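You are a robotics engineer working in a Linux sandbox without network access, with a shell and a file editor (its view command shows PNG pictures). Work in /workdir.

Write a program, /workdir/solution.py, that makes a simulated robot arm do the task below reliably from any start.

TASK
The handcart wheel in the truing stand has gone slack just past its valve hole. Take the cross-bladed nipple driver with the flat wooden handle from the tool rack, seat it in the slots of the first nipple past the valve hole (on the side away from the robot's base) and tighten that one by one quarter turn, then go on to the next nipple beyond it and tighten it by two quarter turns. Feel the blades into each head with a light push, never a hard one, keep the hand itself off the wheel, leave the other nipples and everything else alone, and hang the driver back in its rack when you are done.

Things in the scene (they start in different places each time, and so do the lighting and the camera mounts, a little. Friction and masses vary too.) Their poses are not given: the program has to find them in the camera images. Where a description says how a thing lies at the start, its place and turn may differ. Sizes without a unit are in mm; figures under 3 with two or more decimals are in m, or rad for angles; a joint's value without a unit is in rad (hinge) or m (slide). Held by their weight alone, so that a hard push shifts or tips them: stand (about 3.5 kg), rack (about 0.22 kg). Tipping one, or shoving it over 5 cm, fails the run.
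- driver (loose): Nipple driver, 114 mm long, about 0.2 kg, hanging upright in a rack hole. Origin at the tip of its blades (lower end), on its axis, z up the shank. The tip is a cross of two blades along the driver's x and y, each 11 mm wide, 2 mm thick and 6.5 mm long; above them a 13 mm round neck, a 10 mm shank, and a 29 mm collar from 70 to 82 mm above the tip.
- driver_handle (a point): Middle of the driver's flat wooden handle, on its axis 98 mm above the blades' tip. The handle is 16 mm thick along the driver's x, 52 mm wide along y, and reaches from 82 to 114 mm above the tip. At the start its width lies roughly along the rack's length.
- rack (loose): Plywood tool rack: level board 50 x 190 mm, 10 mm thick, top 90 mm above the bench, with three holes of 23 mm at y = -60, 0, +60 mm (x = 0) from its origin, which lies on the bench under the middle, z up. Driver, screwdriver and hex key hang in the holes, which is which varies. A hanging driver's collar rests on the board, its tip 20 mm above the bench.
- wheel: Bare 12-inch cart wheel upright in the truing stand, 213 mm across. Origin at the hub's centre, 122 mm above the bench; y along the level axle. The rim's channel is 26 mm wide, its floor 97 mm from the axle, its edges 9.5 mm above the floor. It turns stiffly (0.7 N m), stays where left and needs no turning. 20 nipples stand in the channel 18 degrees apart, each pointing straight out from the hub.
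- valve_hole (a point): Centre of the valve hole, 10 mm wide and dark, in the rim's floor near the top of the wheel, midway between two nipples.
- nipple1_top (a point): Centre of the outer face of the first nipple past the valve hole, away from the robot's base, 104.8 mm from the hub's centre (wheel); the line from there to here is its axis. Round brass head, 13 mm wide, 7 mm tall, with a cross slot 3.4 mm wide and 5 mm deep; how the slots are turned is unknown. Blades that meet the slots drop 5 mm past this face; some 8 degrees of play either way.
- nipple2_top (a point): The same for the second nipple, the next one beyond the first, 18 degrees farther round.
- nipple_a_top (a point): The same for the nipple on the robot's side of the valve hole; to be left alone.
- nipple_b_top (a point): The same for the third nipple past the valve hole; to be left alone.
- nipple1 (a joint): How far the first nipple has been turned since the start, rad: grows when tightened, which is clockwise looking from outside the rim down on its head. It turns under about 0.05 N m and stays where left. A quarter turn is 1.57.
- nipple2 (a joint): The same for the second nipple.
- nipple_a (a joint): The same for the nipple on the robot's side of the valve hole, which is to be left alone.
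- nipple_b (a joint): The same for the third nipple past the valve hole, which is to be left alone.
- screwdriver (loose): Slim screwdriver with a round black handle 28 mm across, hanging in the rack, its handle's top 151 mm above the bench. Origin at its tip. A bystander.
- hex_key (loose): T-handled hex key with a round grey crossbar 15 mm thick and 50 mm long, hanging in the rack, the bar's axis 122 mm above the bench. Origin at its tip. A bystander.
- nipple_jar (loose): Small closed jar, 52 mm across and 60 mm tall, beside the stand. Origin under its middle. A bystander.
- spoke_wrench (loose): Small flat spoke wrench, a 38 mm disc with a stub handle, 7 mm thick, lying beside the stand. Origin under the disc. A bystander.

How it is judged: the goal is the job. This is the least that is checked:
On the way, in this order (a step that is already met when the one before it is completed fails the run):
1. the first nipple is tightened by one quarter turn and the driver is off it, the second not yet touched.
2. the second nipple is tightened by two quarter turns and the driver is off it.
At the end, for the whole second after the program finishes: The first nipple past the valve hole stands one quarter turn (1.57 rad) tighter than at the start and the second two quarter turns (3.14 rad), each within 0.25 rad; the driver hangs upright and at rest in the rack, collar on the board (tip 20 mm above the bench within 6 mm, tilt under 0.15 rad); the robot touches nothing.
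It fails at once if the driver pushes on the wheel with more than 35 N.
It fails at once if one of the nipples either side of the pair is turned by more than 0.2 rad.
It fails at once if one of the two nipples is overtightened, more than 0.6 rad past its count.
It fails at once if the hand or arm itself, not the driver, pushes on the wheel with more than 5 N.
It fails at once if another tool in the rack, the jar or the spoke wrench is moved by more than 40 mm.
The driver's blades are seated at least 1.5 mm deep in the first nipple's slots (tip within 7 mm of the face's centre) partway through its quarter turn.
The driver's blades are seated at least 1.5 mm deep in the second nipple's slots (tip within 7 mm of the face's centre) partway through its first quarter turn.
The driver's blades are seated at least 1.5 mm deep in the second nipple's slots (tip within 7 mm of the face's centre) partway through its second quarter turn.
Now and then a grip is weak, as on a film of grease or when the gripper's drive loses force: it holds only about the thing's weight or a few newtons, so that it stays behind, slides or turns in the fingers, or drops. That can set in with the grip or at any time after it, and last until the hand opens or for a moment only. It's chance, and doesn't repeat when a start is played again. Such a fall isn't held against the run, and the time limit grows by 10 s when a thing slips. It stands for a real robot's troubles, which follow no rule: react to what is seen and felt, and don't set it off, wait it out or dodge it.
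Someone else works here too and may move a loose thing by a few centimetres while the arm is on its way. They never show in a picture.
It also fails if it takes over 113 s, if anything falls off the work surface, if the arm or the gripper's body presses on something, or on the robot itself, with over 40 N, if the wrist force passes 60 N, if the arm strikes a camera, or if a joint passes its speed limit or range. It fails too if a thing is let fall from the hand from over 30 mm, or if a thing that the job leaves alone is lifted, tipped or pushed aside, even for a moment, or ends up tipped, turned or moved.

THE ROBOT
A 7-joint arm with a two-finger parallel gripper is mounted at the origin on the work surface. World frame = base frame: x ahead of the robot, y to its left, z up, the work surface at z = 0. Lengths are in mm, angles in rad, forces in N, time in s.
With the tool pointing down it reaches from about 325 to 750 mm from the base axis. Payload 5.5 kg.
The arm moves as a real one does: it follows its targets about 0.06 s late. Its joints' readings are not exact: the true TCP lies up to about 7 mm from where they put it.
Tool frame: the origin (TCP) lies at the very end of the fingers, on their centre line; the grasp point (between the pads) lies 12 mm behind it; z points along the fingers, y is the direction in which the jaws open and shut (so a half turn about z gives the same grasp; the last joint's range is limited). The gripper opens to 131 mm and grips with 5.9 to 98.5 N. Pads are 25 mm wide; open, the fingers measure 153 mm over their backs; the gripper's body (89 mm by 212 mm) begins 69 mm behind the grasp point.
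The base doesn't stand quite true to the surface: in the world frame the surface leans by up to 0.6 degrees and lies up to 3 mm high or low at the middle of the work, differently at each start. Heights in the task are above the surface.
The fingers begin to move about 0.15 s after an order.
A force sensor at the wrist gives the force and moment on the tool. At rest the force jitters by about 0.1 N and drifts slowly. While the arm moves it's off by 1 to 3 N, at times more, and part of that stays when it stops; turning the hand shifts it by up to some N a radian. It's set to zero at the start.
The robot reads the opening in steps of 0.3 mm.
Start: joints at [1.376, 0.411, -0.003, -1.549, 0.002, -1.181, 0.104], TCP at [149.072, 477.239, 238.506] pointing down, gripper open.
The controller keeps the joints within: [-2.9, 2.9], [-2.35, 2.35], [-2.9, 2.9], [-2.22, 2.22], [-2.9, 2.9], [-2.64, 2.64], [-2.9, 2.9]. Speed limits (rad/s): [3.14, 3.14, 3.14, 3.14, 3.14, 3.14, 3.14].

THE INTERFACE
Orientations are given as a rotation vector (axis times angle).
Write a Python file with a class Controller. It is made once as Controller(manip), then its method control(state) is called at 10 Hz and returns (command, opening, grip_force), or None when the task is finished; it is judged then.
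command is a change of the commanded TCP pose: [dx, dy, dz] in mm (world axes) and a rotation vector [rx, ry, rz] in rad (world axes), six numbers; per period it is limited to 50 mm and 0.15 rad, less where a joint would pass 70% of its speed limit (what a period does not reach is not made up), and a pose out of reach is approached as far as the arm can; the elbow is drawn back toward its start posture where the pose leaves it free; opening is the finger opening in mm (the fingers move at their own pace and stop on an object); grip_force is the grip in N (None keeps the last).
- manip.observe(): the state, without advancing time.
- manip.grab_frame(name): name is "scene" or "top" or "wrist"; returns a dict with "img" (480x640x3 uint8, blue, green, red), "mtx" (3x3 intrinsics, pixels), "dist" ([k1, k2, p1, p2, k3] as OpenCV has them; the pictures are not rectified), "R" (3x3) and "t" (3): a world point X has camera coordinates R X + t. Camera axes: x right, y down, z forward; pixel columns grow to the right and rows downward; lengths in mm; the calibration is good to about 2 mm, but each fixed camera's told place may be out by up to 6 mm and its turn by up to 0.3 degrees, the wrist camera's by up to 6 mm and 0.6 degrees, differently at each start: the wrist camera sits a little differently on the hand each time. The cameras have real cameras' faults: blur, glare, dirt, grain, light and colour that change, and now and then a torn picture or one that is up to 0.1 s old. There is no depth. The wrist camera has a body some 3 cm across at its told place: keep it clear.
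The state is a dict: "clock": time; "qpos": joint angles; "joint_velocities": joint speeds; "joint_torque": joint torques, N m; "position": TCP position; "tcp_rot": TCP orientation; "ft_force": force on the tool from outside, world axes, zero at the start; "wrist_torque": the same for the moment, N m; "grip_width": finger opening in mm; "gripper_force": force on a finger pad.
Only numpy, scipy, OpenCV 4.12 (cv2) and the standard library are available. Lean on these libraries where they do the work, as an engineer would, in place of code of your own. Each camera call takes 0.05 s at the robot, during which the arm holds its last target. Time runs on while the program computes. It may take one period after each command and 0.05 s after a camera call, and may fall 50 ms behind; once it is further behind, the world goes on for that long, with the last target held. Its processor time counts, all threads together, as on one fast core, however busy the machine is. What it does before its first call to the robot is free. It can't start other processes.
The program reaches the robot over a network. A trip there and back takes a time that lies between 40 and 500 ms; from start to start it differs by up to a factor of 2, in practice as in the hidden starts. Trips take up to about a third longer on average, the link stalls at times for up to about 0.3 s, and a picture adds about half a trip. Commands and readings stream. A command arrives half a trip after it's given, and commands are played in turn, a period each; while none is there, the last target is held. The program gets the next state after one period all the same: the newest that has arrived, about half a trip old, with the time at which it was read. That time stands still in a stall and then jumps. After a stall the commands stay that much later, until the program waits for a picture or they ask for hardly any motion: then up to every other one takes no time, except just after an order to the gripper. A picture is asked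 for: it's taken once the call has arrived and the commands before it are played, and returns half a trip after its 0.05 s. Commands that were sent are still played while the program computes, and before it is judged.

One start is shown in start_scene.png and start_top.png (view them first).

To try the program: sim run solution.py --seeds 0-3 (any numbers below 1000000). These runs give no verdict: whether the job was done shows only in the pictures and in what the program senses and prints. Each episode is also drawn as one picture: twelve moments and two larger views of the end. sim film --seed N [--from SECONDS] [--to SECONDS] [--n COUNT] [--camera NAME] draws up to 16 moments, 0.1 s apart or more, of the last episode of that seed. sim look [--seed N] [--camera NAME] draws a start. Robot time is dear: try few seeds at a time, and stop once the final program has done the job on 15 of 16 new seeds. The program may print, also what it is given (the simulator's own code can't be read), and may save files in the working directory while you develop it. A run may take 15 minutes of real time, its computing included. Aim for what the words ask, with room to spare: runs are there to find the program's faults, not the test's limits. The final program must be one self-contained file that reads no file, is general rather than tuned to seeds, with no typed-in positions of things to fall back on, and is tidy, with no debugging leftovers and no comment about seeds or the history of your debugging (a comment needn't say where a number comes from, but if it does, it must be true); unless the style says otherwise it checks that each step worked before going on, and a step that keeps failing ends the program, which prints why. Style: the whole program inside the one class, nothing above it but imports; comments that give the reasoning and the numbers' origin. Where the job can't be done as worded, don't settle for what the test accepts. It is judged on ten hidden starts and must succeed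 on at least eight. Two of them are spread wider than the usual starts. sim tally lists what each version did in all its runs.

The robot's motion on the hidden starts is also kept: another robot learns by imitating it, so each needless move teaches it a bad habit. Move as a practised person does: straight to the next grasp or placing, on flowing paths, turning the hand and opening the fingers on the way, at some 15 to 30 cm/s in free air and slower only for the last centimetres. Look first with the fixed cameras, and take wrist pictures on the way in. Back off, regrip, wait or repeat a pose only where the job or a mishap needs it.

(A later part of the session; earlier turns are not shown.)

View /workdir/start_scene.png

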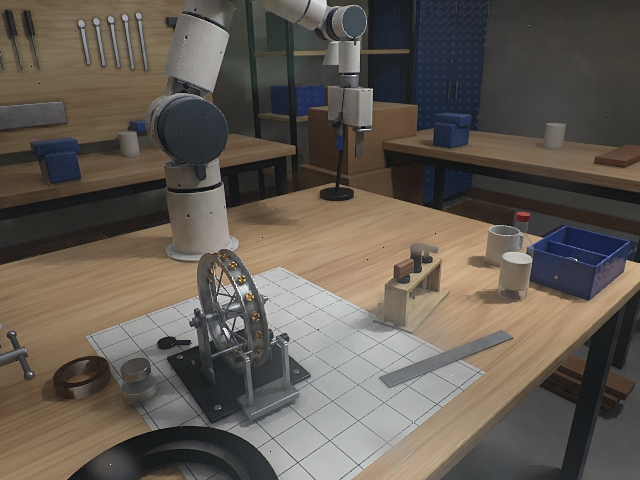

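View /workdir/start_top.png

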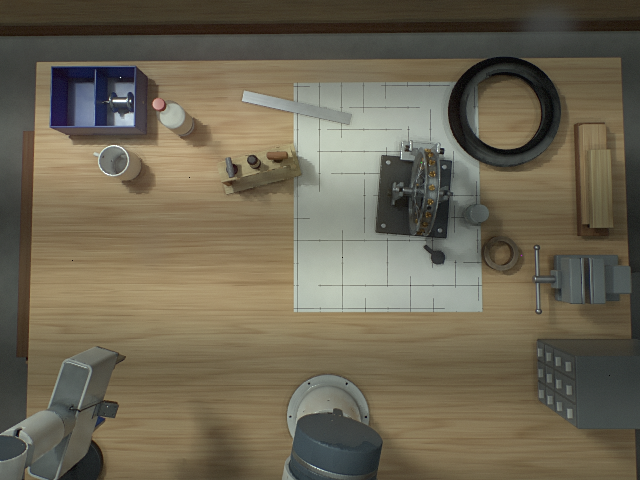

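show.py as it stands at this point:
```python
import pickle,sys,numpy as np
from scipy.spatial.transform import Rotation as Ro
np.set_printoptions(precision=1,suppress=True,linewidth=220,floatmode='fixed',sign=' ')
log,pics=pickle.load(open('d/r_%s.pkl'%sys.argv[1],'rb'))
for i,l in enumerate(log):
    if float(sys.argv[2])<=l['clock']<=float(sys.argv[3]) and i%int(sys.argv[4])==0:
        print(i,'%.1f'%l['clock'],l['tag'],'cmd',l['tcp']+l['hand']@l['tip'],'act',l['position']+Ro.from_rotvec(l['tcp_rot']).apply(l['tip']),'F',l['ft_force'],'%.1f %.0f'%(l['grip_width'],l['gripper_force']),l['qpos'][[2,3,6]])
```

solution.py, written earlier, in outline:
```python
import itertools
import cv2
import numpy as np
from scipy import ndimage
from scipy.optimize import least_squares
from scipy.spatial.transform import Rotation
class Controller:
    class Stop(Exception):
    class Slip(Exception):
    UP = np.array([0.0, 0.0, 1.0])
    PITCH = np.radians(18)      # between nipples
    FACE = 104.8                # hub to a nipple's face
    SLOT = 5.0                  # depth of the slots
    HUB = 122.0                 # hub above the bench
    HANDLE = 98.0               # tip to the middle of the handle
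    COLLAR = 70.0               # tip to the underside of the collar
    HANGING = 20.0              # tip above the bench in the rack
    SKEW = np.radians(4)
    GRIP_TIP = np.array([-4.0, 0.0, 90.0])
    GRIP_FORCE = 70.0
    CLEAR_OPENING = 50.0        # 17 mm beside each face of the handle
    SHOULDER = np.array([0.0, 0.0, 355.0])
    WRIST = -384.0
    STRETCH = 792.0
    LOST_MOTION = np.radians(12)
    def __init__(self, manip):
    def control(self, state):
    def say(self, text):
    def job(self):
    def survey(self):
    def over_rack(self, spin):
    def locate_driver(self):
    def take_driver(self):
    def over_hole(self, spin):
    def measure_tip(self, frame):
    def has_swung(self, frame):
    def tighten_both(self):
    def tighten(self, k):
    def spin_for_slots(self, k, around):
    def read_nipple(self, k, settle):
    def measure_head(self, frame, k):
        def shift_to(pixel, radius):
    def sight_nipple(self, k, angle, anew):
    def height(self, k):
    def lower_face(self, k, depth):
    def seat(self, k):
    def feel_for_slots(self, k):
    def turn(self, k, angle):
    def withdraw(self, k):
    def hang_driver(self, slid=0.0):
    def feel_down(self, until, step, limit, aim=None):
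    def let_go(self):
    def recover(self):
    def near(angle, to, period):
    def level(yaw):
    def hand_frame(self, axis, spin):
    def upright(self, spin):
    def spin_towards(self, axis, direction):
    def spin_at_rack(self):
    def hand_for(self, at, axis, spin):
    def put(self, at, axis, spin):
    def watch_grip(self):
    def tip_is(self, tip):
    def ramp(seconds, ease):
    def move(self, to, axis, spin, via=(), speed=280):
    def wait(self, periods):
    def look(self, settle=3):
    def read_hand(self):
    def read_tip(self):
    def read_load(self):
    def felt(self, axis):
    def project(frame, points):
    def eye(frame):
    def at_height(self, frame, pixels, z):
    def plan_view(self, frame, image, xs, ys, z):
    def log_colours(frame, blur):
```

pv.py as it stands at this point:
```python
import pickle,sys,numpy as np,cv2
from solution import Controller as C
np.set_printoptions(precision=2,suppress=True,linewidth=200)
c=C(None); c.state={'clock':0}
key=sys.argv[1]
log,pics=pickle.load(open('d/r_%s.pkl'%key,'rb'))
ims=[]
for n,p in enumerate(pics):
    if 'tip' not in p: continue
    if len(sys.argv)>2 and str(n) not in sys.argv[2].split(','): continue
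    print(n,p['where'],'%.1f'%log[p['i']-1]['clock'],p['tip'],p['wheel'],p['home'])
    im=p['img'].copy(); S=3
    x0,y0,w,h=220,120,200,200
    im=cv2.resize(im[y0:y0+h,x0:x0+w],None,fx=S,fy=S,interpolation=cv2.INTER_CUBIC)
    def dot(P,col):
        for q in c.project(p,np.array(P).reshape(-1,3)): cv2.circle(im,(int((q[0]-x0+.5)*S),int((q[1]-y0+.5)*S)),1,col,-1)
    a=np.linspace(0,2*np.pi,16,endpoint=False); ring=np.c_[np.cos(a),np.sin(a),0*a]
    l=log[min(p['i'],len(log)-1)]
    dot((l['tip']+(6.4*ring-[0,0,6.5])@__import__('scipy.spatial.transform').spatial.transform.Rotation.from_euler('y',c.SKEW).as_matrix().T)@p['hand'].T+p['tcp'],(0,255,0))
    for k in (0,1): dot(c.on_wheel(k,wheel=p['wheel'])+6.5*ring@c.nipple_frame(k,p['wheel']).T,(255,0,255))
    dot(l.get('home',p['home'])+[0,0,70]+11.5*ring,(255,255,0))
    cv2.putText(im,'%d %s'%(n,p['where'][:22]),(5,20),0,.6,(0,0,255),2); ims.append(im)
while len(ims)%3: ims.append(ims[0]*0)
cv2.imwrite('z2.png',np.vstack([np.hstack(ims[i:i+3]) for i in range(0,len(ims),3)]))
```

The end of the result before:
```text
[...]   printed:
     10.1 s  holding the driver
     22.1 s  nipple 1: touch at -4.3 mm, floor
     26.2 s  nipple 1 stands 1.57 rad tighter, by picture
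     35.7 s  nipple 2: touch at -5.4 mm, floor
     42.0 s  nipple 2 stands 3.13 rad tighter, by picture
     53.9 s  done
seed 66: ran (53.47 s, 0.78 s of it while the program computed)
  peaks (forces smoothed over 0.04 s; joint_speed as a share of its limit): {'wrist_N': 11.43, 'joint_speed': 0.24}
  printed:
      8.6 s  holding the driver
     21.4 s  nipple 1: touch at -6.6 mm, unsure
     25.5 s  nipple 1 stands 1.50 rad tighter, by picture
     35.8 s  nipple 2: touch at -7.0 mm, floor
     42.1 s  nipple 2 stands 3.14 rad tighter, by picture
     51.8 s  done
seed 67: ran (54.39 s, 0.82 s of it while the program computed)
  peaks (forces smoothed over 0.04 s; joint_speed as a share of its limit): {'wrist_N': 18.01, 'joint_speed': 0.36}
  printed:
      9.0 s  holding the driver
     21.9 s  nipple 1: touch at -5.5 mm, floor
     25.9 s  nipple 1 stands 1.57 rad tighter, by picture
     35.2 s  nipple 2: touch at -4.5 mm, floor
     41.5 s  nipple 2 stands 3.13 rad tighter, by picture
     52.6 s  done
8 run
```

```bash
cd /workdir && sim run solution.py --seeds 68-75 | grep -v drawn; cat > fake.txt <<'E'
    faked=False
    def watch_grip(s):
        super().watch_grip()
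        if not s.faked and 0 in s.finished and s.turned[1]>1: s.faked=True; s.weak=3
E
python3 mkdev.py fake.txt; sim run dev.py --seeds 39-39 | grep -v drawn
```

```text
seed 68: ran (52.0 s, 0.85 s of it while the program computed)
  peaks (forces smoothed over 0.04 s; joint_speed as a share of its limit): {'wrist_N': 17.27, 'joint_speed': 0.34}
  printed:
      8.4 s  holding the driver
     20.0 s  nipple 1: touch at -4.6 mm, floor
     24.1 s  nipple 1 stands 1.57 rad tighter, by picture
     33.5 s  nipple 2: touch at -4.6 mm, floor
     39.8 s  nipple 2 stands 3.14 rad tighter, by picture
     50.4 s  done
seed 69: ran (53.08 s, 0.82 s of it while the program computed)
  peaks (forces smoothed over 0.04 s; joint_speed as a share of its limit): {'wrist_N': 14.34, 'joint_speed': 0.26}
  printed:
      7.9 s  holding the driver
     20.5 s  nipple 1: touch at -7.2 mm, floor
     24.6 s  nipple 1 stands 1.58 rad tighter, by picture
     34.4 s  nipple 2: touch at -4.4 mm, floor
     40.7 s  nipple 2 stands 3.13 rad tighter, by picture
     51.3 s  done
seed 70: ran (52.35 s, 0.71 s of it while the program computed)
  peaks (forces smoothed over 0.04 s; joint_speed as a share of its limit): {'wrist_N': 13.42, 'joint_speed': 0.35}
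  printed:
      8.7 s  holding the driver
     21.6 s  nipple 1: touch at -6.4 mm, floor
     25.8 s  nipple 1 stands 1.57 rad tighter, by picture
     33.9 s  nipple 2: touch at -3.9 mm, floor
     40.2 s  nipple 2 stands 3.14 rad tighter, by picture
     50.7 s  done
seed 71: ran (48.48 s, 0.92 s of it while the program computed)
  peaks (forces smoothed over 0.04 s; joint_speed as a share of its limit): {'wrist_N': 16.96, 'joint_speed': 0.44}
  printed:
      8.0 s  holding the driver
     17.8 s  nipple 1: touch at -1.9 mm, floor
     21.9 s  nipple 1 stands 1.59 rad tighter, by picture
     30.1 s  nipple 2: touch at -3.8 mm, floor
     36.4 s  nipple 2 stands 3.19 rad tighter, by picture
     46.8 s  done
seed 72: ran (53.73 s, 0.8 s of it while the program computed)
  peaks (forces smoothed over 0.04 s; joint_speed as a share of its limit): {'wrist_N': 12.52, 'joint_speed': 0.41}
  printed:
      8.2 s  holding the driver
     21.0 s  nipple 1: touch at -3.2 mm, floor
     25.1 s  nipple 1 stands 1.57 rad tighter, by picture
     35.2 s  nipple 2: touch at -4.8 mm, floor
     41.6 s  nipple 2 stands 3.14 rad tighter, by picture
     52.0 s  done
seed 73: ran (54.94 s, 0.76 s of it while the program computed)
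  peaks (forces smoothed over 0.04 s; joint_speed as a share of its limit): {'wrist_N': 11.86, 'joint_speed': 0.4}
  printed:
      8.6 s  holding the driver
     21.2 s  nipple 1: touch at -5.1 mm, floor
     25.3 s  nipple 1 stands 1.53 rad tighter, by picture
     35.4 s  nipple 2: touch at -4.7 mm, unsure
     41.7 s  nipple 2 stands 3.14 rad tighter, by picture
     53.3 s  done
seed 74: ran (49.42 s, 0.68 s of it while the program computed)
  peaks (forces smoothed over 0.04 s; joint_speed as a share of its limit): {'wrist_N': 11.04, 'joint_speed': 0.71}
  printed:
      9.0 s  holding the driver
     19.5 s  nipple 1: touch at -3.3 mm, floor
     23.6 s  nipple 1 stands 1.60 rad tighter, by picture
     28.5 s  nipple 2: touch at 1.2 mm, face
     31.1 s  nipple 2: the blades have dropped in
     37.5 s  nipple 2 stands 3.12 rad tighter, by picture
     47.5 s  done
seed 75: ran (56.97 s, 1.02 s of it while the program computed)
  peaks (forces smoothed over 0.04 s; joint_speed as a share of its limit): {'wrist_N': 37.26, 'joint_speed': 0.6}
  printed:
     12.6 s  holding the driver
     24.0 s  nipple 1: touch at -2.3 mm, unsure
     28.1 s  nipple 1 stands 1.58 rad tighter, by picture
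     38.6 s  nipple 2: touch at -4.9 mm, floor
     44.9 s  nipple 2 stands 3.21 rad tighter, by picture
     55.1 s  done
8 run
seed 39: ran (82.83 s, 1.72 s of it while the program computed)
  peaks (forces smoothed over 0.04 s; joint_speed as a share of its limit): {'wrist_N': 20.96, 'joint_speed': 0.71}
  printed:
    key 9352
      9.0 s  holding the driver
     23.5 s  nipple 1: touch at -7.1 mm, unsure
     27.6 s  nipple 1 stands 1.56 rad tighter, by picture
     36.2 s  nipple 2: touch at -3.3 mm, floor
     42.5 s  the grip has been weak
     65.0 s  holding the driver
     81.0 s  done
1 run
```

```bash
cd /workdir && python3 mkdev.py; sim run dev.py --seeds 74-75 | grep -v drawn | tee k.txt; cat > t10.py <<'E'
import pickle,sys,numpy as np
np.set_printoptions(precision=2,suppress=True,linewidth=200)
for key in sys.argv[1:]:
    log,pics=pickle.load(open('d/r_%s.pkl'%key,'rb')); print(key,[(p['where'].split('/look')[0][-14:]) for p in pics[3:]])
    F=np.array([np.linalg.norm(l['ft_force']) for l in log]); V=np.array([np.abs(l['joint_velocities']).max() for l in log])
    for i in sorted(np.argsort(-F)[:4]): print(' F %.1f'%log[i]['clock'],log[i-4]['tag'],log[i]['ft_force'])
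    for i in sorted(np.argsort(-V)[:3]): print(' V %.1f'%log[i]['clock'],log[i-4]['tag'],log[i]['joint_velocities'],log[i]['qpos'])
E
python3 t10.py 9352 $(awk '/key/{print $2}' k.txt)
```

```text
seed 74: ran (50.98 s, 1.33 s of it while the program computed)
  peaks (forces smoothed over 0.04 s; joint_speed as a share of its limit): {'wrist_N': 18.31, 'joint_speed': 0.71}
  printed:
    key 7864
      9.2 s  holding the driver
     19.9 s  nipple 1: touch at -3.3 mm, floor
     23.9 s  nipple 1 stands 1.60 rad tighter, by picture
     32.0 s  nipple 2: touch at -3.6 mm, floor
     38.3 s  nipple 2 stands 3.11 rad tighter, by picture
     49.1 s  done
seed 75: ran (118.79 s, 2.48 s of it while the program computed)
  peaks (forces smoothed over 0.04 s; joint_speed as a share of its limit): {'wrist_N': 18.96, 'joint_speed': 0.46}
  printed:
    key 5446
     12.8 s  the grip has been weak
     33.2 s  holding the driver
     45.0 s  nipple 1: touch at -1.9 mm, face
     60.1 s  nipple 1: slots not found
     61.3 s  nipple 1 stands 0.00 rad tighter, by picture
     71.7 s  nipple 1: touch at -5.2 mm, unsure
     73.0 s  nipple 1 does not follow the blades
     74.2 s  nipple 1 stands 0.00 rad tighter, by picture
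     81.2 s  nipple 1: touch at 0.2 mm, face
     83.7 s  nipple 1: the blades have dropped in
     85.1 s  nipple 1 does not follow the blades
     86.3 s  nipple 1 stands 0.01 rad tighter, by picture
     86.3 s  nipple 1 will not come to its count; the driver may have moved in the fingers
     95.9 s  the blades have met the board
    102.7 s  the blades have met the board
    109.9 s  the blades have met the board
    117.2 s  the blades have met the board
    Stopped: the driver cannot be brought into the rack's free hole
2 run
9352 ['/locate_driver', '/locate_driver', 'take_driver', 'look', 'le/read_nipple', 'en/read_nipple', 'le/read_nipple', 'er/hang_driver', '_driver/let_go', '/locate_driver', 'take_driver', 'look', 'le/read_nipple', 'hang_driver', '_driver/let_go']
 F 24.3 tighten/turn [-0.99  3.76 12.63]
 F 41.6 tighten/turn [ 4.53 -0.42 16.14]
 F 58.8 recover/hang_driver/feel_down [-4.62  0.12 15.92]
 F 58.9 recover/hang_driver/feel_down [-6.17  0.08 20.68]
 V 11.2 move [-0.24  0.99  1.08  2.19 -1.21 -1.32 -0.38] [-0.21  0.81  0.28 -0.46 -0.24 -2.02 -1.58]
 V 44.4 recover/hang_driver/move [ 0.29 -1.16 -1.34 -1.9   1.36  1.28  0.35] [-0.24  0.68  0.59 -0.74 -0.28 -2.    1.71]
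 V 72.3 hang_driver/move [ 0.28 -0.93 -1.08 -1.63  1.07  1.09  0.59] [-0.26  0.76  0.62 -0.73 -0.38 -1.99 -1.56]
7864 ['/locate_driver', '/locate_driver', 'take_driver', 'look', 'le/read_nipple', 'en/read_nipple', 'le/read_nipple', 'en/read_nipple', 'hang_driver', '_driver/let_go']
 F 32.5 tighten/turn [ 1.57  3.64 11.25]
 F 47.6 hang_driver/feel_down [-3.32 -0.08 13.3 ]
 F 47.7 hang_driver/let_go/wait [-4.12  0.07 16.62]
 F 47.8 hang_driver/let_go/wait [-4.56 -0.08 17.84]
 V 11.4 move [-0.36  0.82  0.76  1.73 -0.82 -1.05 -0.12] [-0.18  0.79  0.2  -0.53 -0.18 -1.98 -1.82]
 V 11.5 move [-0.36  0.82  1.65  1.77 -1.79 -1.11 -0.18] [-0.21  0.87  0.3  -0.35 -0.28 -2.08 -1.83]
 V 40.0 hang_driver/move [ 0.28 -1.09 -1.04 -1.64  1.15  1.03  0.09] [-0.19  0.73  0.56 -0.74 -0.33 -2.    1.51]
5446 ['/locate_driver', '/locate_driver', '/locate_driver', '/locate_driver', 'er/hang_driver', '_driver/let_go', '/locate_driver', 'take_driver', 'look', 'le/read_nipple', 'en/read_nipple', 'le/read_nipple', 'en/read_nipple', 'le/read_nipple', 'en/read_nipple', 'er/hang_driver', 'er/hang_driver', 'er/hang_driver', 'er/hang_driver']
 F 49.0 tighten/feel_for_slots [ 1.48  2.22 18.35]
 F 49.1 tighten/feel_for_slots [ 1.65  2.15 17.07]
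 F 103.0 recover/hang_driver/feel_down [-1.66 -1.56 16.73]
 F 110.2 recover/hang_driver/feel_down [-1.93 -2.2  17.3 ]
 V 35.7 move [-0.36  0.68  0.7   1.39 -0.79 -0.81 -0.31] [-0.2   0.81  0.29 -0.48 -0.28 -1.98 -1.99]
 V 37.5 tighten/sight_nipple/move [-0.08 -0.04 -0.26 -0.33  0.51  0.28  1.16] [-0.33  0.86  0.47 -0.41 -0.44 -2.   -1.72]
 V 37.6 tighten/sight_nipple/move [-0.04 -0.28 -0.7  -0.89  0.76  0.66  1.17] [-0.34  0.84  0.42 -0.47 -0.37 -1.95 -1.61]
```

```bash
cd /workdir && sed -i 's/S=3/S=2/; s/while len(ims)%3/while len(ims)%4/; s/i:i+3\]) for i in range(0,len(ims),3)/i:i+4]) for i in range(0,len(ims),4)/' pv.py; python3 pv.py 5446 3,4,5,6,7,8,9,10,11,12,13,18; python3 show.py 5446 9.8 13 2 | cut -c1-150;  python3 show.py 5446 20 28.2 5 | cut -c1-150
```

View /workdir/z2.png

```text
3 take_driver/locate_driver/look/look/wait 3.9 [-4.  0. 90.] [ 598.62 -214.62  122.      0.3     0.03] [522.5 187.5  20. ]
4 take_driver/locate_driver/look/look/wait 5.3 [-4.  0. 90.] [ 598.62 -214.62  122.      0.3     0.03] [506.5 239.   20. ]
5 take_driver/locate_driver/look/look/wait 7.2 [-4.  0. 90.] [ 598.62 -214.62  122.      0.3     0.03] [505.5 248.5  20. ]
6 take_driver/locate_driver/look/look/wait 8.7 [-4.  0. 90.] [ 598.62 -214.62  122.      0.3     0.03] [521.  196.5  20. ]
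7 recover/hang_driver/look/look/wait 13.5 [-5.59  0.   89.52] [ 598.62 -214.62  122.      0.3     0.03] [524.21 187.49  10.65]
8 recover/hang_driver/let_go/look/look/wait 28.0 [-4.  0. 90.] [ 598.62 -214.62  122.      0.3     0.03] [526.31 185.39  10.65]
9 take_driver/locate_driver/look/look/wait 29.3 [-4.  0. 90.] [ 598.62 -214.62  122.      0.3     0.03] [526.31 185.39  10.65]
10 take_driver/look/look/wait 33.1 [-3.84 -0.   89.86] [ 598.62 -214.62  122.      0.3     0.03] [521.75 185.64  10.65]
11 look/look/wait 36.1 [-3.84 -0.   89.86] [ 598.62 -214.62  122.      0.3     0.03] [521.75 185.64  10.65]
12 tighten/sight_nipple/read_nipple/look/look/wait 38.4 [-3.84 -0.   89.86] [ 600.17 -219.62  112.69    0.31    0.02] [521.75 185.64  10.65]
13 tighten/read_nipple/look/look/wait 61.2 [-3.84 -0.   89.86] [ 601.06 -218.18  115.78    0.31    0.02] [521.75 185.64  10.65]
18 recover/hang_driver/look/look/wait 90.0 [-3.84 -0.   89.86] [ 600.51 -219.85  112.69    0.31    0.02] [521.75 185.64  10.65]
62 9.8 take_driver/move cmd [ 527.6  186.9   55.8] act [ 537.4  186.5   99.1] F [-0.3 -0.3  1.7] 50.1 0 [ 0.1 -1.5 -2.0]
64 10.1 take_driver/move cmd [ 524.9  187.4   31.0] act [ 532.5  187.9   82.9] F [-2.1 -1.1 -0.1] 50.1 0 [ 0.0 -1.5 -1.9]
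66 10.3 take_driver/move cmd [ 524.2  187.5   15.0] act [ 528.5  189.1   60.7] F [ 0.1 -2.9  0.5] 50.1 0 [ 0.0 -1.5 -1.8]
68 10.5 take_driver/move cmd [ 524.2  187.5   10.6] act [ 525.3  189.8   36.0] F [-0.6 -1.7 -0.3] 50.1 0 [-0.0 -1.5 -1.7]
70 10.7 take_driver/wait cmd [ 524.2  187.5   10.6] act [ 523.9  189.9   17.9] F [-0.4  0.5 -0.3] 50.1 0 [-0.0 -1.6 -1.6]
72 10.9 take_driver/wait cmd [ 524.2  187.5   10.6] act [ 523.6  189.3   10.8] F [ 0.3 -0.6  0.2] 50.1 0 [-0.0 -1.6 -1.6]
74 11.1 take_driver/wait cmd [ 524.2  187.5   10.6] act [ 523.1  189.0   10.4] F [ 0.3 -0.4  0.8] 50.1 0 [-0.0 -1.6 -1.6]
76 11.3 take_driver/wait cmd [ 524.2  187.5   10.6] act [ 522.6  188.6   10.1] F [-0.4  0.3  1.2] 16.8 1 [-0.0 -1.6 -1.6]
78 11.5 take_driver/move cmd [ 525.0  186.2   18.5] act [ 523.7  187.2   10.5] F [-0.0  0.7  4.8] 15.7 52 [-0.0 -1.6 -1.6]
80 11.7 take_driver/move cmd [ 524.8  186.5   45.6] act [ 523.7  187.2    9.8] F [ 0.4  0.2  2.0] 16.0 17 [-0.0 -1.6 -1.6]
82 11.9 take_driver/move cmd [ 524.6  186.8   87.7] act [ 519.8  185.6   11.8] F [-0.6  0.1 -2.2] 16.0 17 [-0.0 -1.6 -1.6]
84 12.1 take_driver/move cmd [ 524.7  186.7  129.7] act [ 521.3  186.4   36.4] F [ 0.7  0.9 -2.9] 15.7 70 [-0.0 -1.5 -1.6]
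86 12.3 take_driver/move cmd [ 525.6  185.1  156.7] act [ 521.7  186.9   81.0] F [ 0.8  1.0 -2.9] 15.7 70 [-0.0 -1.5 -1.6]
88 12.5 take_driver/move cmd [ 528.3  180.6  160.6] act [ 522.2  187.2  124.2] F [ 0.3 -0.9 -2.3] 15.7 70 [-0.0 -1.4 -1.6]
90 12.6 take_driver/look/look/wait cmd [ 528.3  180.6  160.6] act [ 523.4  186.5  151.4] F [-0.8  0.3  0.0] 15.7 70 [ 0.0 -1.4 -1.6]
92 12.8 recover/hang_driver/move cmd [ 528.3  180.6  160.6] act [ 526.5  181.2  159.8] F [-0.2 -1.0 -1.7] 15.7 70 [ 0.0 -1.4 -1.6]
160 20.2 recover/hang_driver/feel_down cmd [ 527.3  184.2   71.6] act [ 526.8  183.7   74.3] F [-0.0  0.0 -1.6] 15.7 70 [ 0.0 -1.5 -1.6]
165 20.7 recover/hang_driver/move cmd [ 527.1  184.8   66.7] act [ 526.2  185.6   70.2] F [ 0.1  0.5 -1.2] 15.7 70 [ 0.0 -1.5 -1.6]
170 21.2 recover/hang_driver/move cmd [ 527.1  184.8   35.6] act [ 526.9  186.4   62.8] F [-0.1  0.3 -1.0] 15.7 70 [ 0.0 -1.5 -1.6]
175 21.6 recover/hang_driver/feel_down cmd [ 527.5  184.6   33.4] act [ 526.1  186.1   34.4] F [ 0.3 -0.1 -1.2] 15.7 70 [ 0.0 -1.5 -1.6]
180 22.2 recover/hang_driver/feel_down cmd [ 527.4  184.2   31.1] act [ 526.3  185.9   32.3] F [ 0.1 -0.1 -1.4] 15.7 70 [ 0.0 -1.5 -1.6]
185 22.6 recover/hang_driver/feel_down cmd [ 527.3  184.1   28.9] act [ 526.5  185.3   30.2] F [ 0.2  0.1 -1.2] 15.7 70 [ 0.0 -1.5 -1.6]
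190 23.2 recover/hang_driver/feel_down cmd [ 527.2  184.4   26.6] act [ 526.6  184.8   27.9] F [-0.0  0.3 -1.4] 15.7 70 [ 0.0 -1.6 -1.6]
195 23.7 recover/hang_driver/feel_down cmd [ 527.2  184.4   24.4] act [ 526.1  185.7   25.6] F [-0.0  0.1 -1.5] 15.7 70 [ 0.0 -1.6 -1.6]
200 24.2 recover/hang_driver/feel_down cmd [ 527.3  184.2   22.1] act [ 526.1  185.7   23.3] F [ 0.1  0.2 -1.3] 15.7 70 [ 0.0 -1.6 -1.6]
205 24.7 recover/hang_driver/feel_down cmd [ 527.4  184.1   19.9] act [ 526.3  185.4   21.0] F [ 0.0 -0.2 -1.0] 15.7 70 [ 0.0 -1.6 -1.6]
210 25.2 recover/hang_driver/feel_down cmd [ 527.4  184.1   17.6] act [ 526.3  185.5   18.8] F [ 0.1 -0.0 -1.6] 15.7 70 [ 0.0 -1.6 -1.6]
215 25.7 recover/hang_driver/feel_down cmd [ 527.4  184.1   15.4] act [ 526.3  185.4   16.5] F [ 0.1  0.1 -1.1] 15.7 70 [ 0.0 -1.6 -1.6]
220 26.1 recover/hang_driver/feel_down cmd [ 527.4  184.1   13.1] act [ 526.3  185.4   14.4] F [ 0.0 -0.0 -1.5] 15.7 70 [ 0.0 -1.6 -1.6]
225 26.7 recover/hang_driver/let_go/wait cmd [ 527.4  184.1   12.2] act [ 526.8  185.4   13.1] F [-3.3  0.6 11.3] 15.7 70 [ 0.0 -1.6 -1.6]
230 27.2 recover/hang_driver/let_go/move cmd [ 528.2  182.9   25.4] act [ 527.1  184.5   11.0] F [ 0.1  0.1  0.6] 49.3 0 [ 0.0 -1.6 -1.6]
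235 27.7 recover/hang_driver/let_go/move cmd [ 535.2  170.4   85.9] act [ 525.0  182.5   32.0] F [-0.0  1.2  0.5] 50.1 0 [ 0.0 -1.5 -1.6]
240 28.1 take_driver/locate_driver/move cmd [ 535.8  169.2   90.5] act [ 534.5  170.2   87.5] F [ 0.5  0.2  0.6] 50.1 0 [ 0.0 -1.5 -1.6]
```

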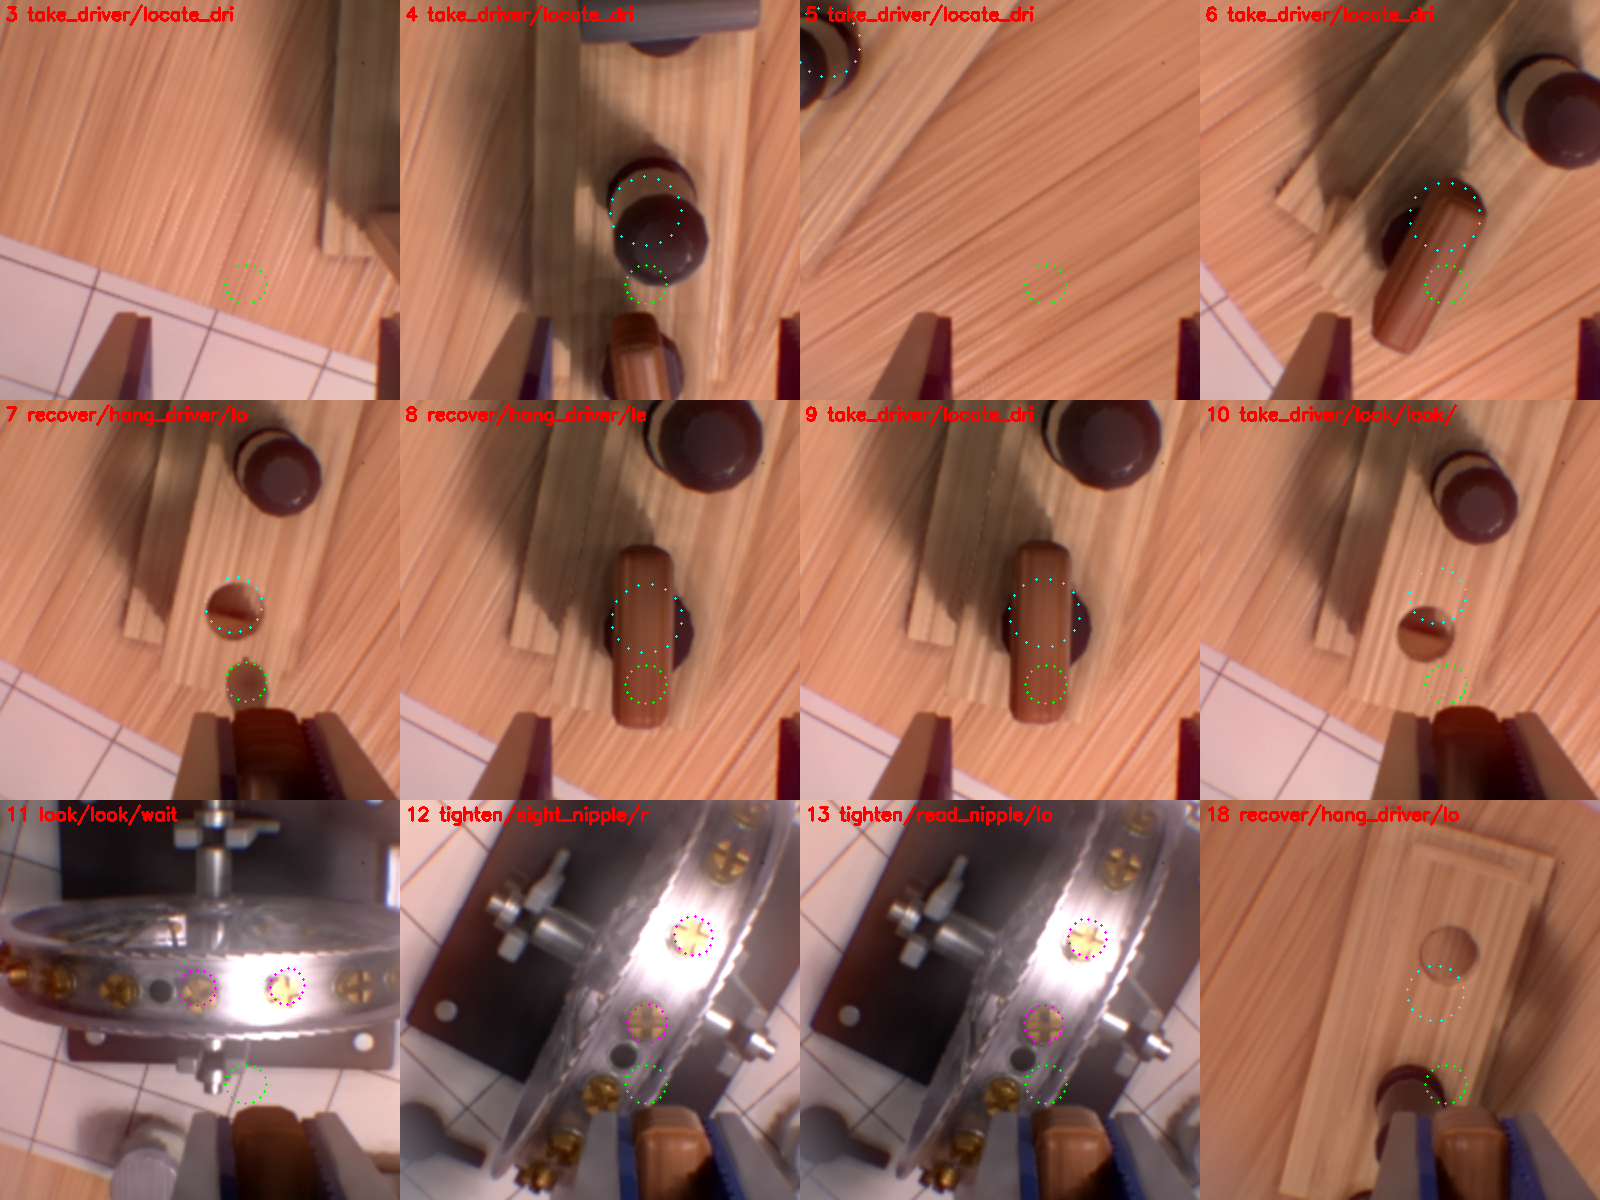

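```bash
cd /workdir && python3 - <<'E'
import cv2,glob,os,numpy as np
ims=[]
for s in list(range(60,76))+list(range(24,38)):
    fs=sorted(glob.glob('pics/film_*_%d.png'%s),key=os.path.getmtime); f=fs[0] if s in(74,75) else fs[-1]
    im=cv2.imread(f)[675+150:675+300,265:375]; im=cv2.resize(im,None,fx=1.7,fy=1.7,interpolation=cv2.INTER_CUBIC); cv2.putText(im,str(s),(2,14),0,.5,(0,0,255)); ims.append(im)
cv2.imwrite('z2.png',np.vstack([np.hstack(ims[i:i+10]) for i in range(0,30,10)]))
E
```

View /workdir/z2.png

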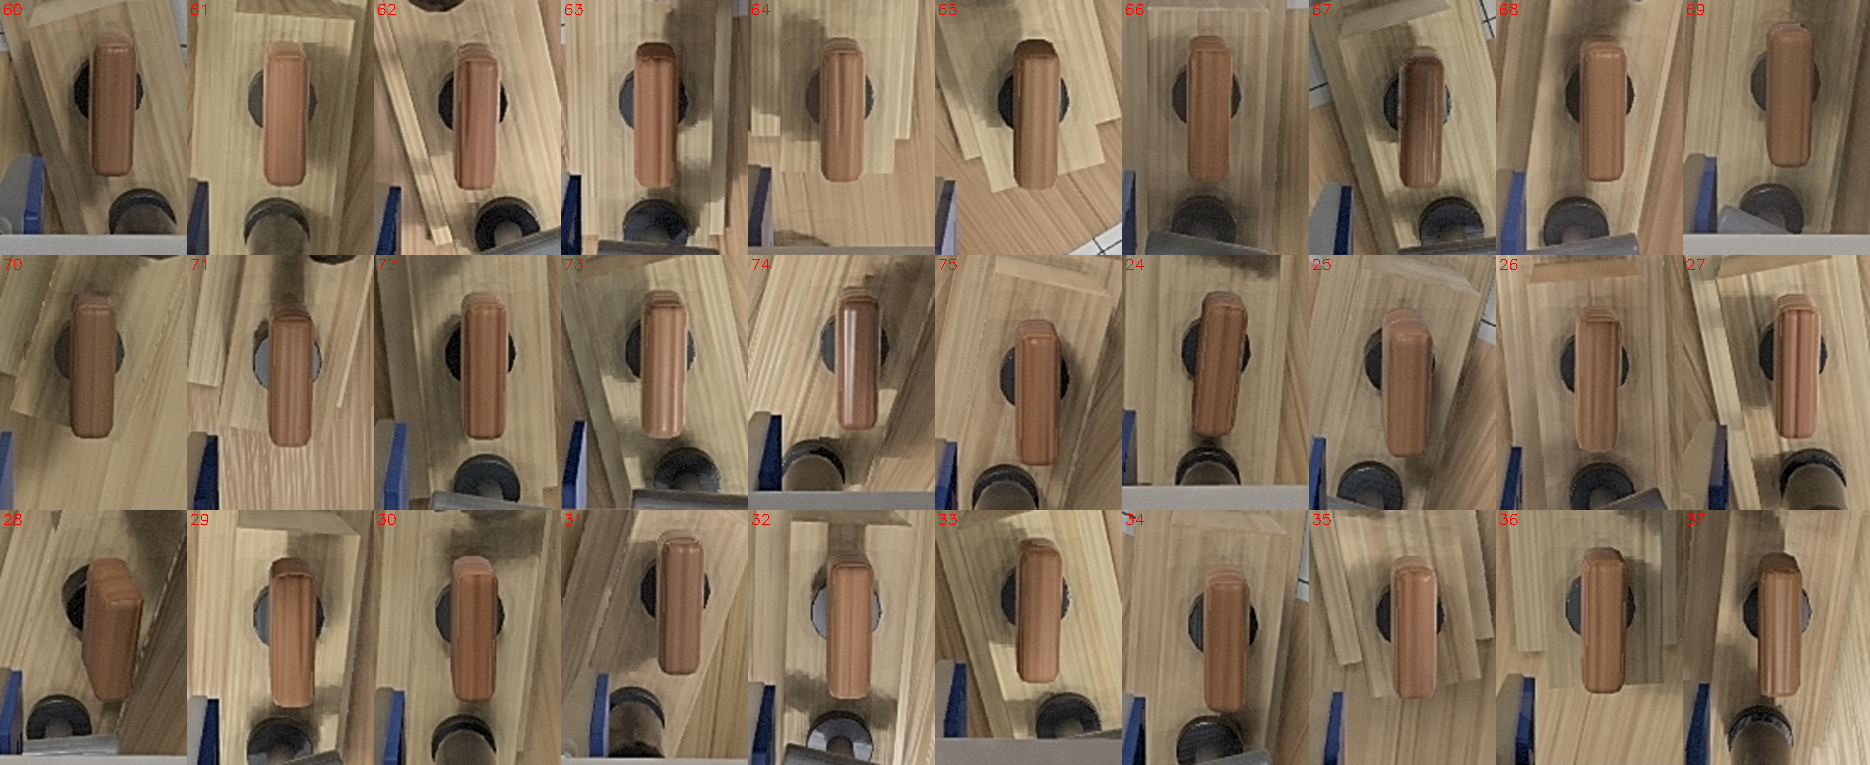

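```bash
cd /workdir && cat > t11.py <<'E'
import pickle,sys,numpy as np,glob,cv2
from solution import Controller
np.set_printoptions(precision=1,suppress=True,linewidth=220,floatmode='fixed',sign=' ')
self=Controller(None)
def lean(frame,home,yaw):
    b,g,r=self.log_colours(frame,0.8); step=0.7
    xs,ys=home[:2,None]+np.arange(-52,52,step); cells=np.mgrid[-54:55,-54:55]*step
    near=np.hypot(xs[:,None]-home[0],ys-home[1])<18
    def best(score):
        i,j=np.unravel_index((score*near).argmax(),score.shape); return np.array([xs[i],ys[j]])
    along=np.abs(cells[0]*np.cos(yaw)+cells[1]*np.sin(yaw)); across=np.abs(cells[1]*np.cos(yaw)-cells[0]*np.sin(yaw)); rad=np.hypot(along,across)
    red=self.plan_view(frame,r-g,xs,ys,home[2]+104); out=np.maximum(along-27,across-8.5)
    black=self.plan_view(frame,-r,xs,ys,home[2]+78)
    side=across>9
    col=best(self.contrast(black,(rad<14.5)&(rad>10)&side,(rad>15.5)&(rad<20)&side))
    han=best(self.contrast(red,out<-1,(out>1)&(out<6)&(rad>19)))
    return col,han
for f in sorted(glob.glob('d/r_*.pkl'))+['old/r_7553.pkl']:
    log,pics=pickle.load(open(f,'rb'))
    for n,p in enumerate(pics):
        if 'tip' in p and p['where'].startswith(('hang','rec')) and log[p['i']-1]['grip_width']>30:
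            spin=log[p['i']-1]['spin']; col,han=lean(p,p['home'],spin); M=np.array([self.level(spin)[:2],self.level(spin+np.pi/2)[:2]])
            L=[l for l in log[:p['i']] if 'let_go/wait' in l['tag']][-1:]
            z=(L[0]['position']+L[0]['hand']@L[0]['tip']-p['home']) if L else ''
            print(f,n,'collar-hole',M@(col-p['home'][:2]),'handle-collar',M@(han-col),z)
E
python3 t11.py
```

```text
d/r_100.pkl 11 collar-hole [ 0.3  1.2] handle-collar [-11.2   0.4] [ 1.6  1.4 -0.6]
d/r_2359.pkl 11 collar-hole [-0.6 -0.9] handle-collar [ 1.5  1.3] [ 0.8  0.8 -1.7]
d/r_2550.pkl 11 collar-hole [ 0.1  0.5] handle-collar [ 1.3  0.9] [ 1.4 -0.3 -0.4]
d/r_2641.pkl 11 collar-hole [ 0.2  0.5] handle-collar [ 1.4  0.8] [ 0.5  0.5 -0.4]
d/r_2805.pkl 11 collar-hole [-0.6 -2.0] handle-collar [ 2.0  1.0] [ 0.7 -0.3 -0.2]
d/r_3343.pkl 12 collar-hole [-5.0 -1.3] handle-collar [-1.9  0.7] [ 1.0  2.1  2.7]
d/r_3971.pkl 11 collar-hole [ 2.4 -0.4] handle-collar [-12.9  -0.1] [-0.0  0.2 -0.4]
d/r_408.pkl 11 collar-hole [ 3.6 -0.8] handle-collar [-1.3  0.9] [-0.5 -1.5  2.7]
d/r_437.pkl 11 collar-hole [ 0.8 -0.5] handle-collar [ 0.5  1.3] [-0.7  0.2 -1.6]
d/r_4926.pkl 11 collar-hole [-0.4  0.6] handle-collar [ 1.0  1.2] [ 0.8  0.8 -0.2]
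d/r_543.pkl 13 collar-hole [ 0.4  1.2] handle-collar [ 0.9  1.3] [ 1.2  0.9 -0.8]
d/r_5446.pkl 8 collar-hole [-2.2  0.7] handle-collar [ 5.3  3.4] [ 1.2 -1.0  2.5]
d/r_6168.pkl 11 collar-hole [ 1.5  0.8] handle-collar [-0.2  0.7] [ 1.6 -0.2 -0.6]
d/r_6391.pkl 11 collar-hole [-0.2 -2.1] handle-collar [ 2.0  0.7] [ 0.7 -0.1 -0.2]
d/r_6842.pkl 11 collar-hole [ 0.4 -1.9] handle-collar [ 2.7  0.8] [ 0.7 -0.5 -0.1]
d/r_6844.pkl 12 collar-hole [-1.1 -2.2] handle-collar [ 2.7  0.7] [ 1.2 -0.7 -0.3]
d/r_7553.pkl 11 collar-hole [-0.5 -0.2] handle-collar [ 0.7  0.7] [ 0.1 -0.1 -0.3]
d/r_7590.pkl 11 collar-hole [-0.8 -2.2] handle-collar [-4.3 -2.7] [ 0.5 -0.2 -0.4]
d/r_7864.pkl 12 collar-hole [ 1.7 -0.3] handle-collar [-0.0  1.6] [ 0.3  1.1 -0.2]
d/r_8044.pkl 11 collar-hole [-0.2 -1.5] handle-collar [-5.6  0.1] [ 0.6 -0.5 -0.9]
d/r_9352.pkl 11 collar-hole [ 1.6 -0.0] handle-collar [-0.8  0.6] [ 1.0  0.2 -0.8]
d/r_9352.pkl 17 collar-hole [-2.2 -0.8] handle-collar [ 1.3  0.9] [ 0.3  0.2 -0.4]
d/r_9442.pkl 11 collar-hole [-0.8 -1.8] handle-collar [-1.3  0.9] [ 0.3 -0.8 -0.2]
old/r_7553.pkl 13 collar-hole [-0.5  0.5] handle-collar [ 0.7  0.7] [ 0.7  0.0 -2.1]
old/r_7553.pkl 15 collar-hole [-1.1 -1.7] handle-collar [-4.0 -4.4] [ 1.0  0.2 -1.1]
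```

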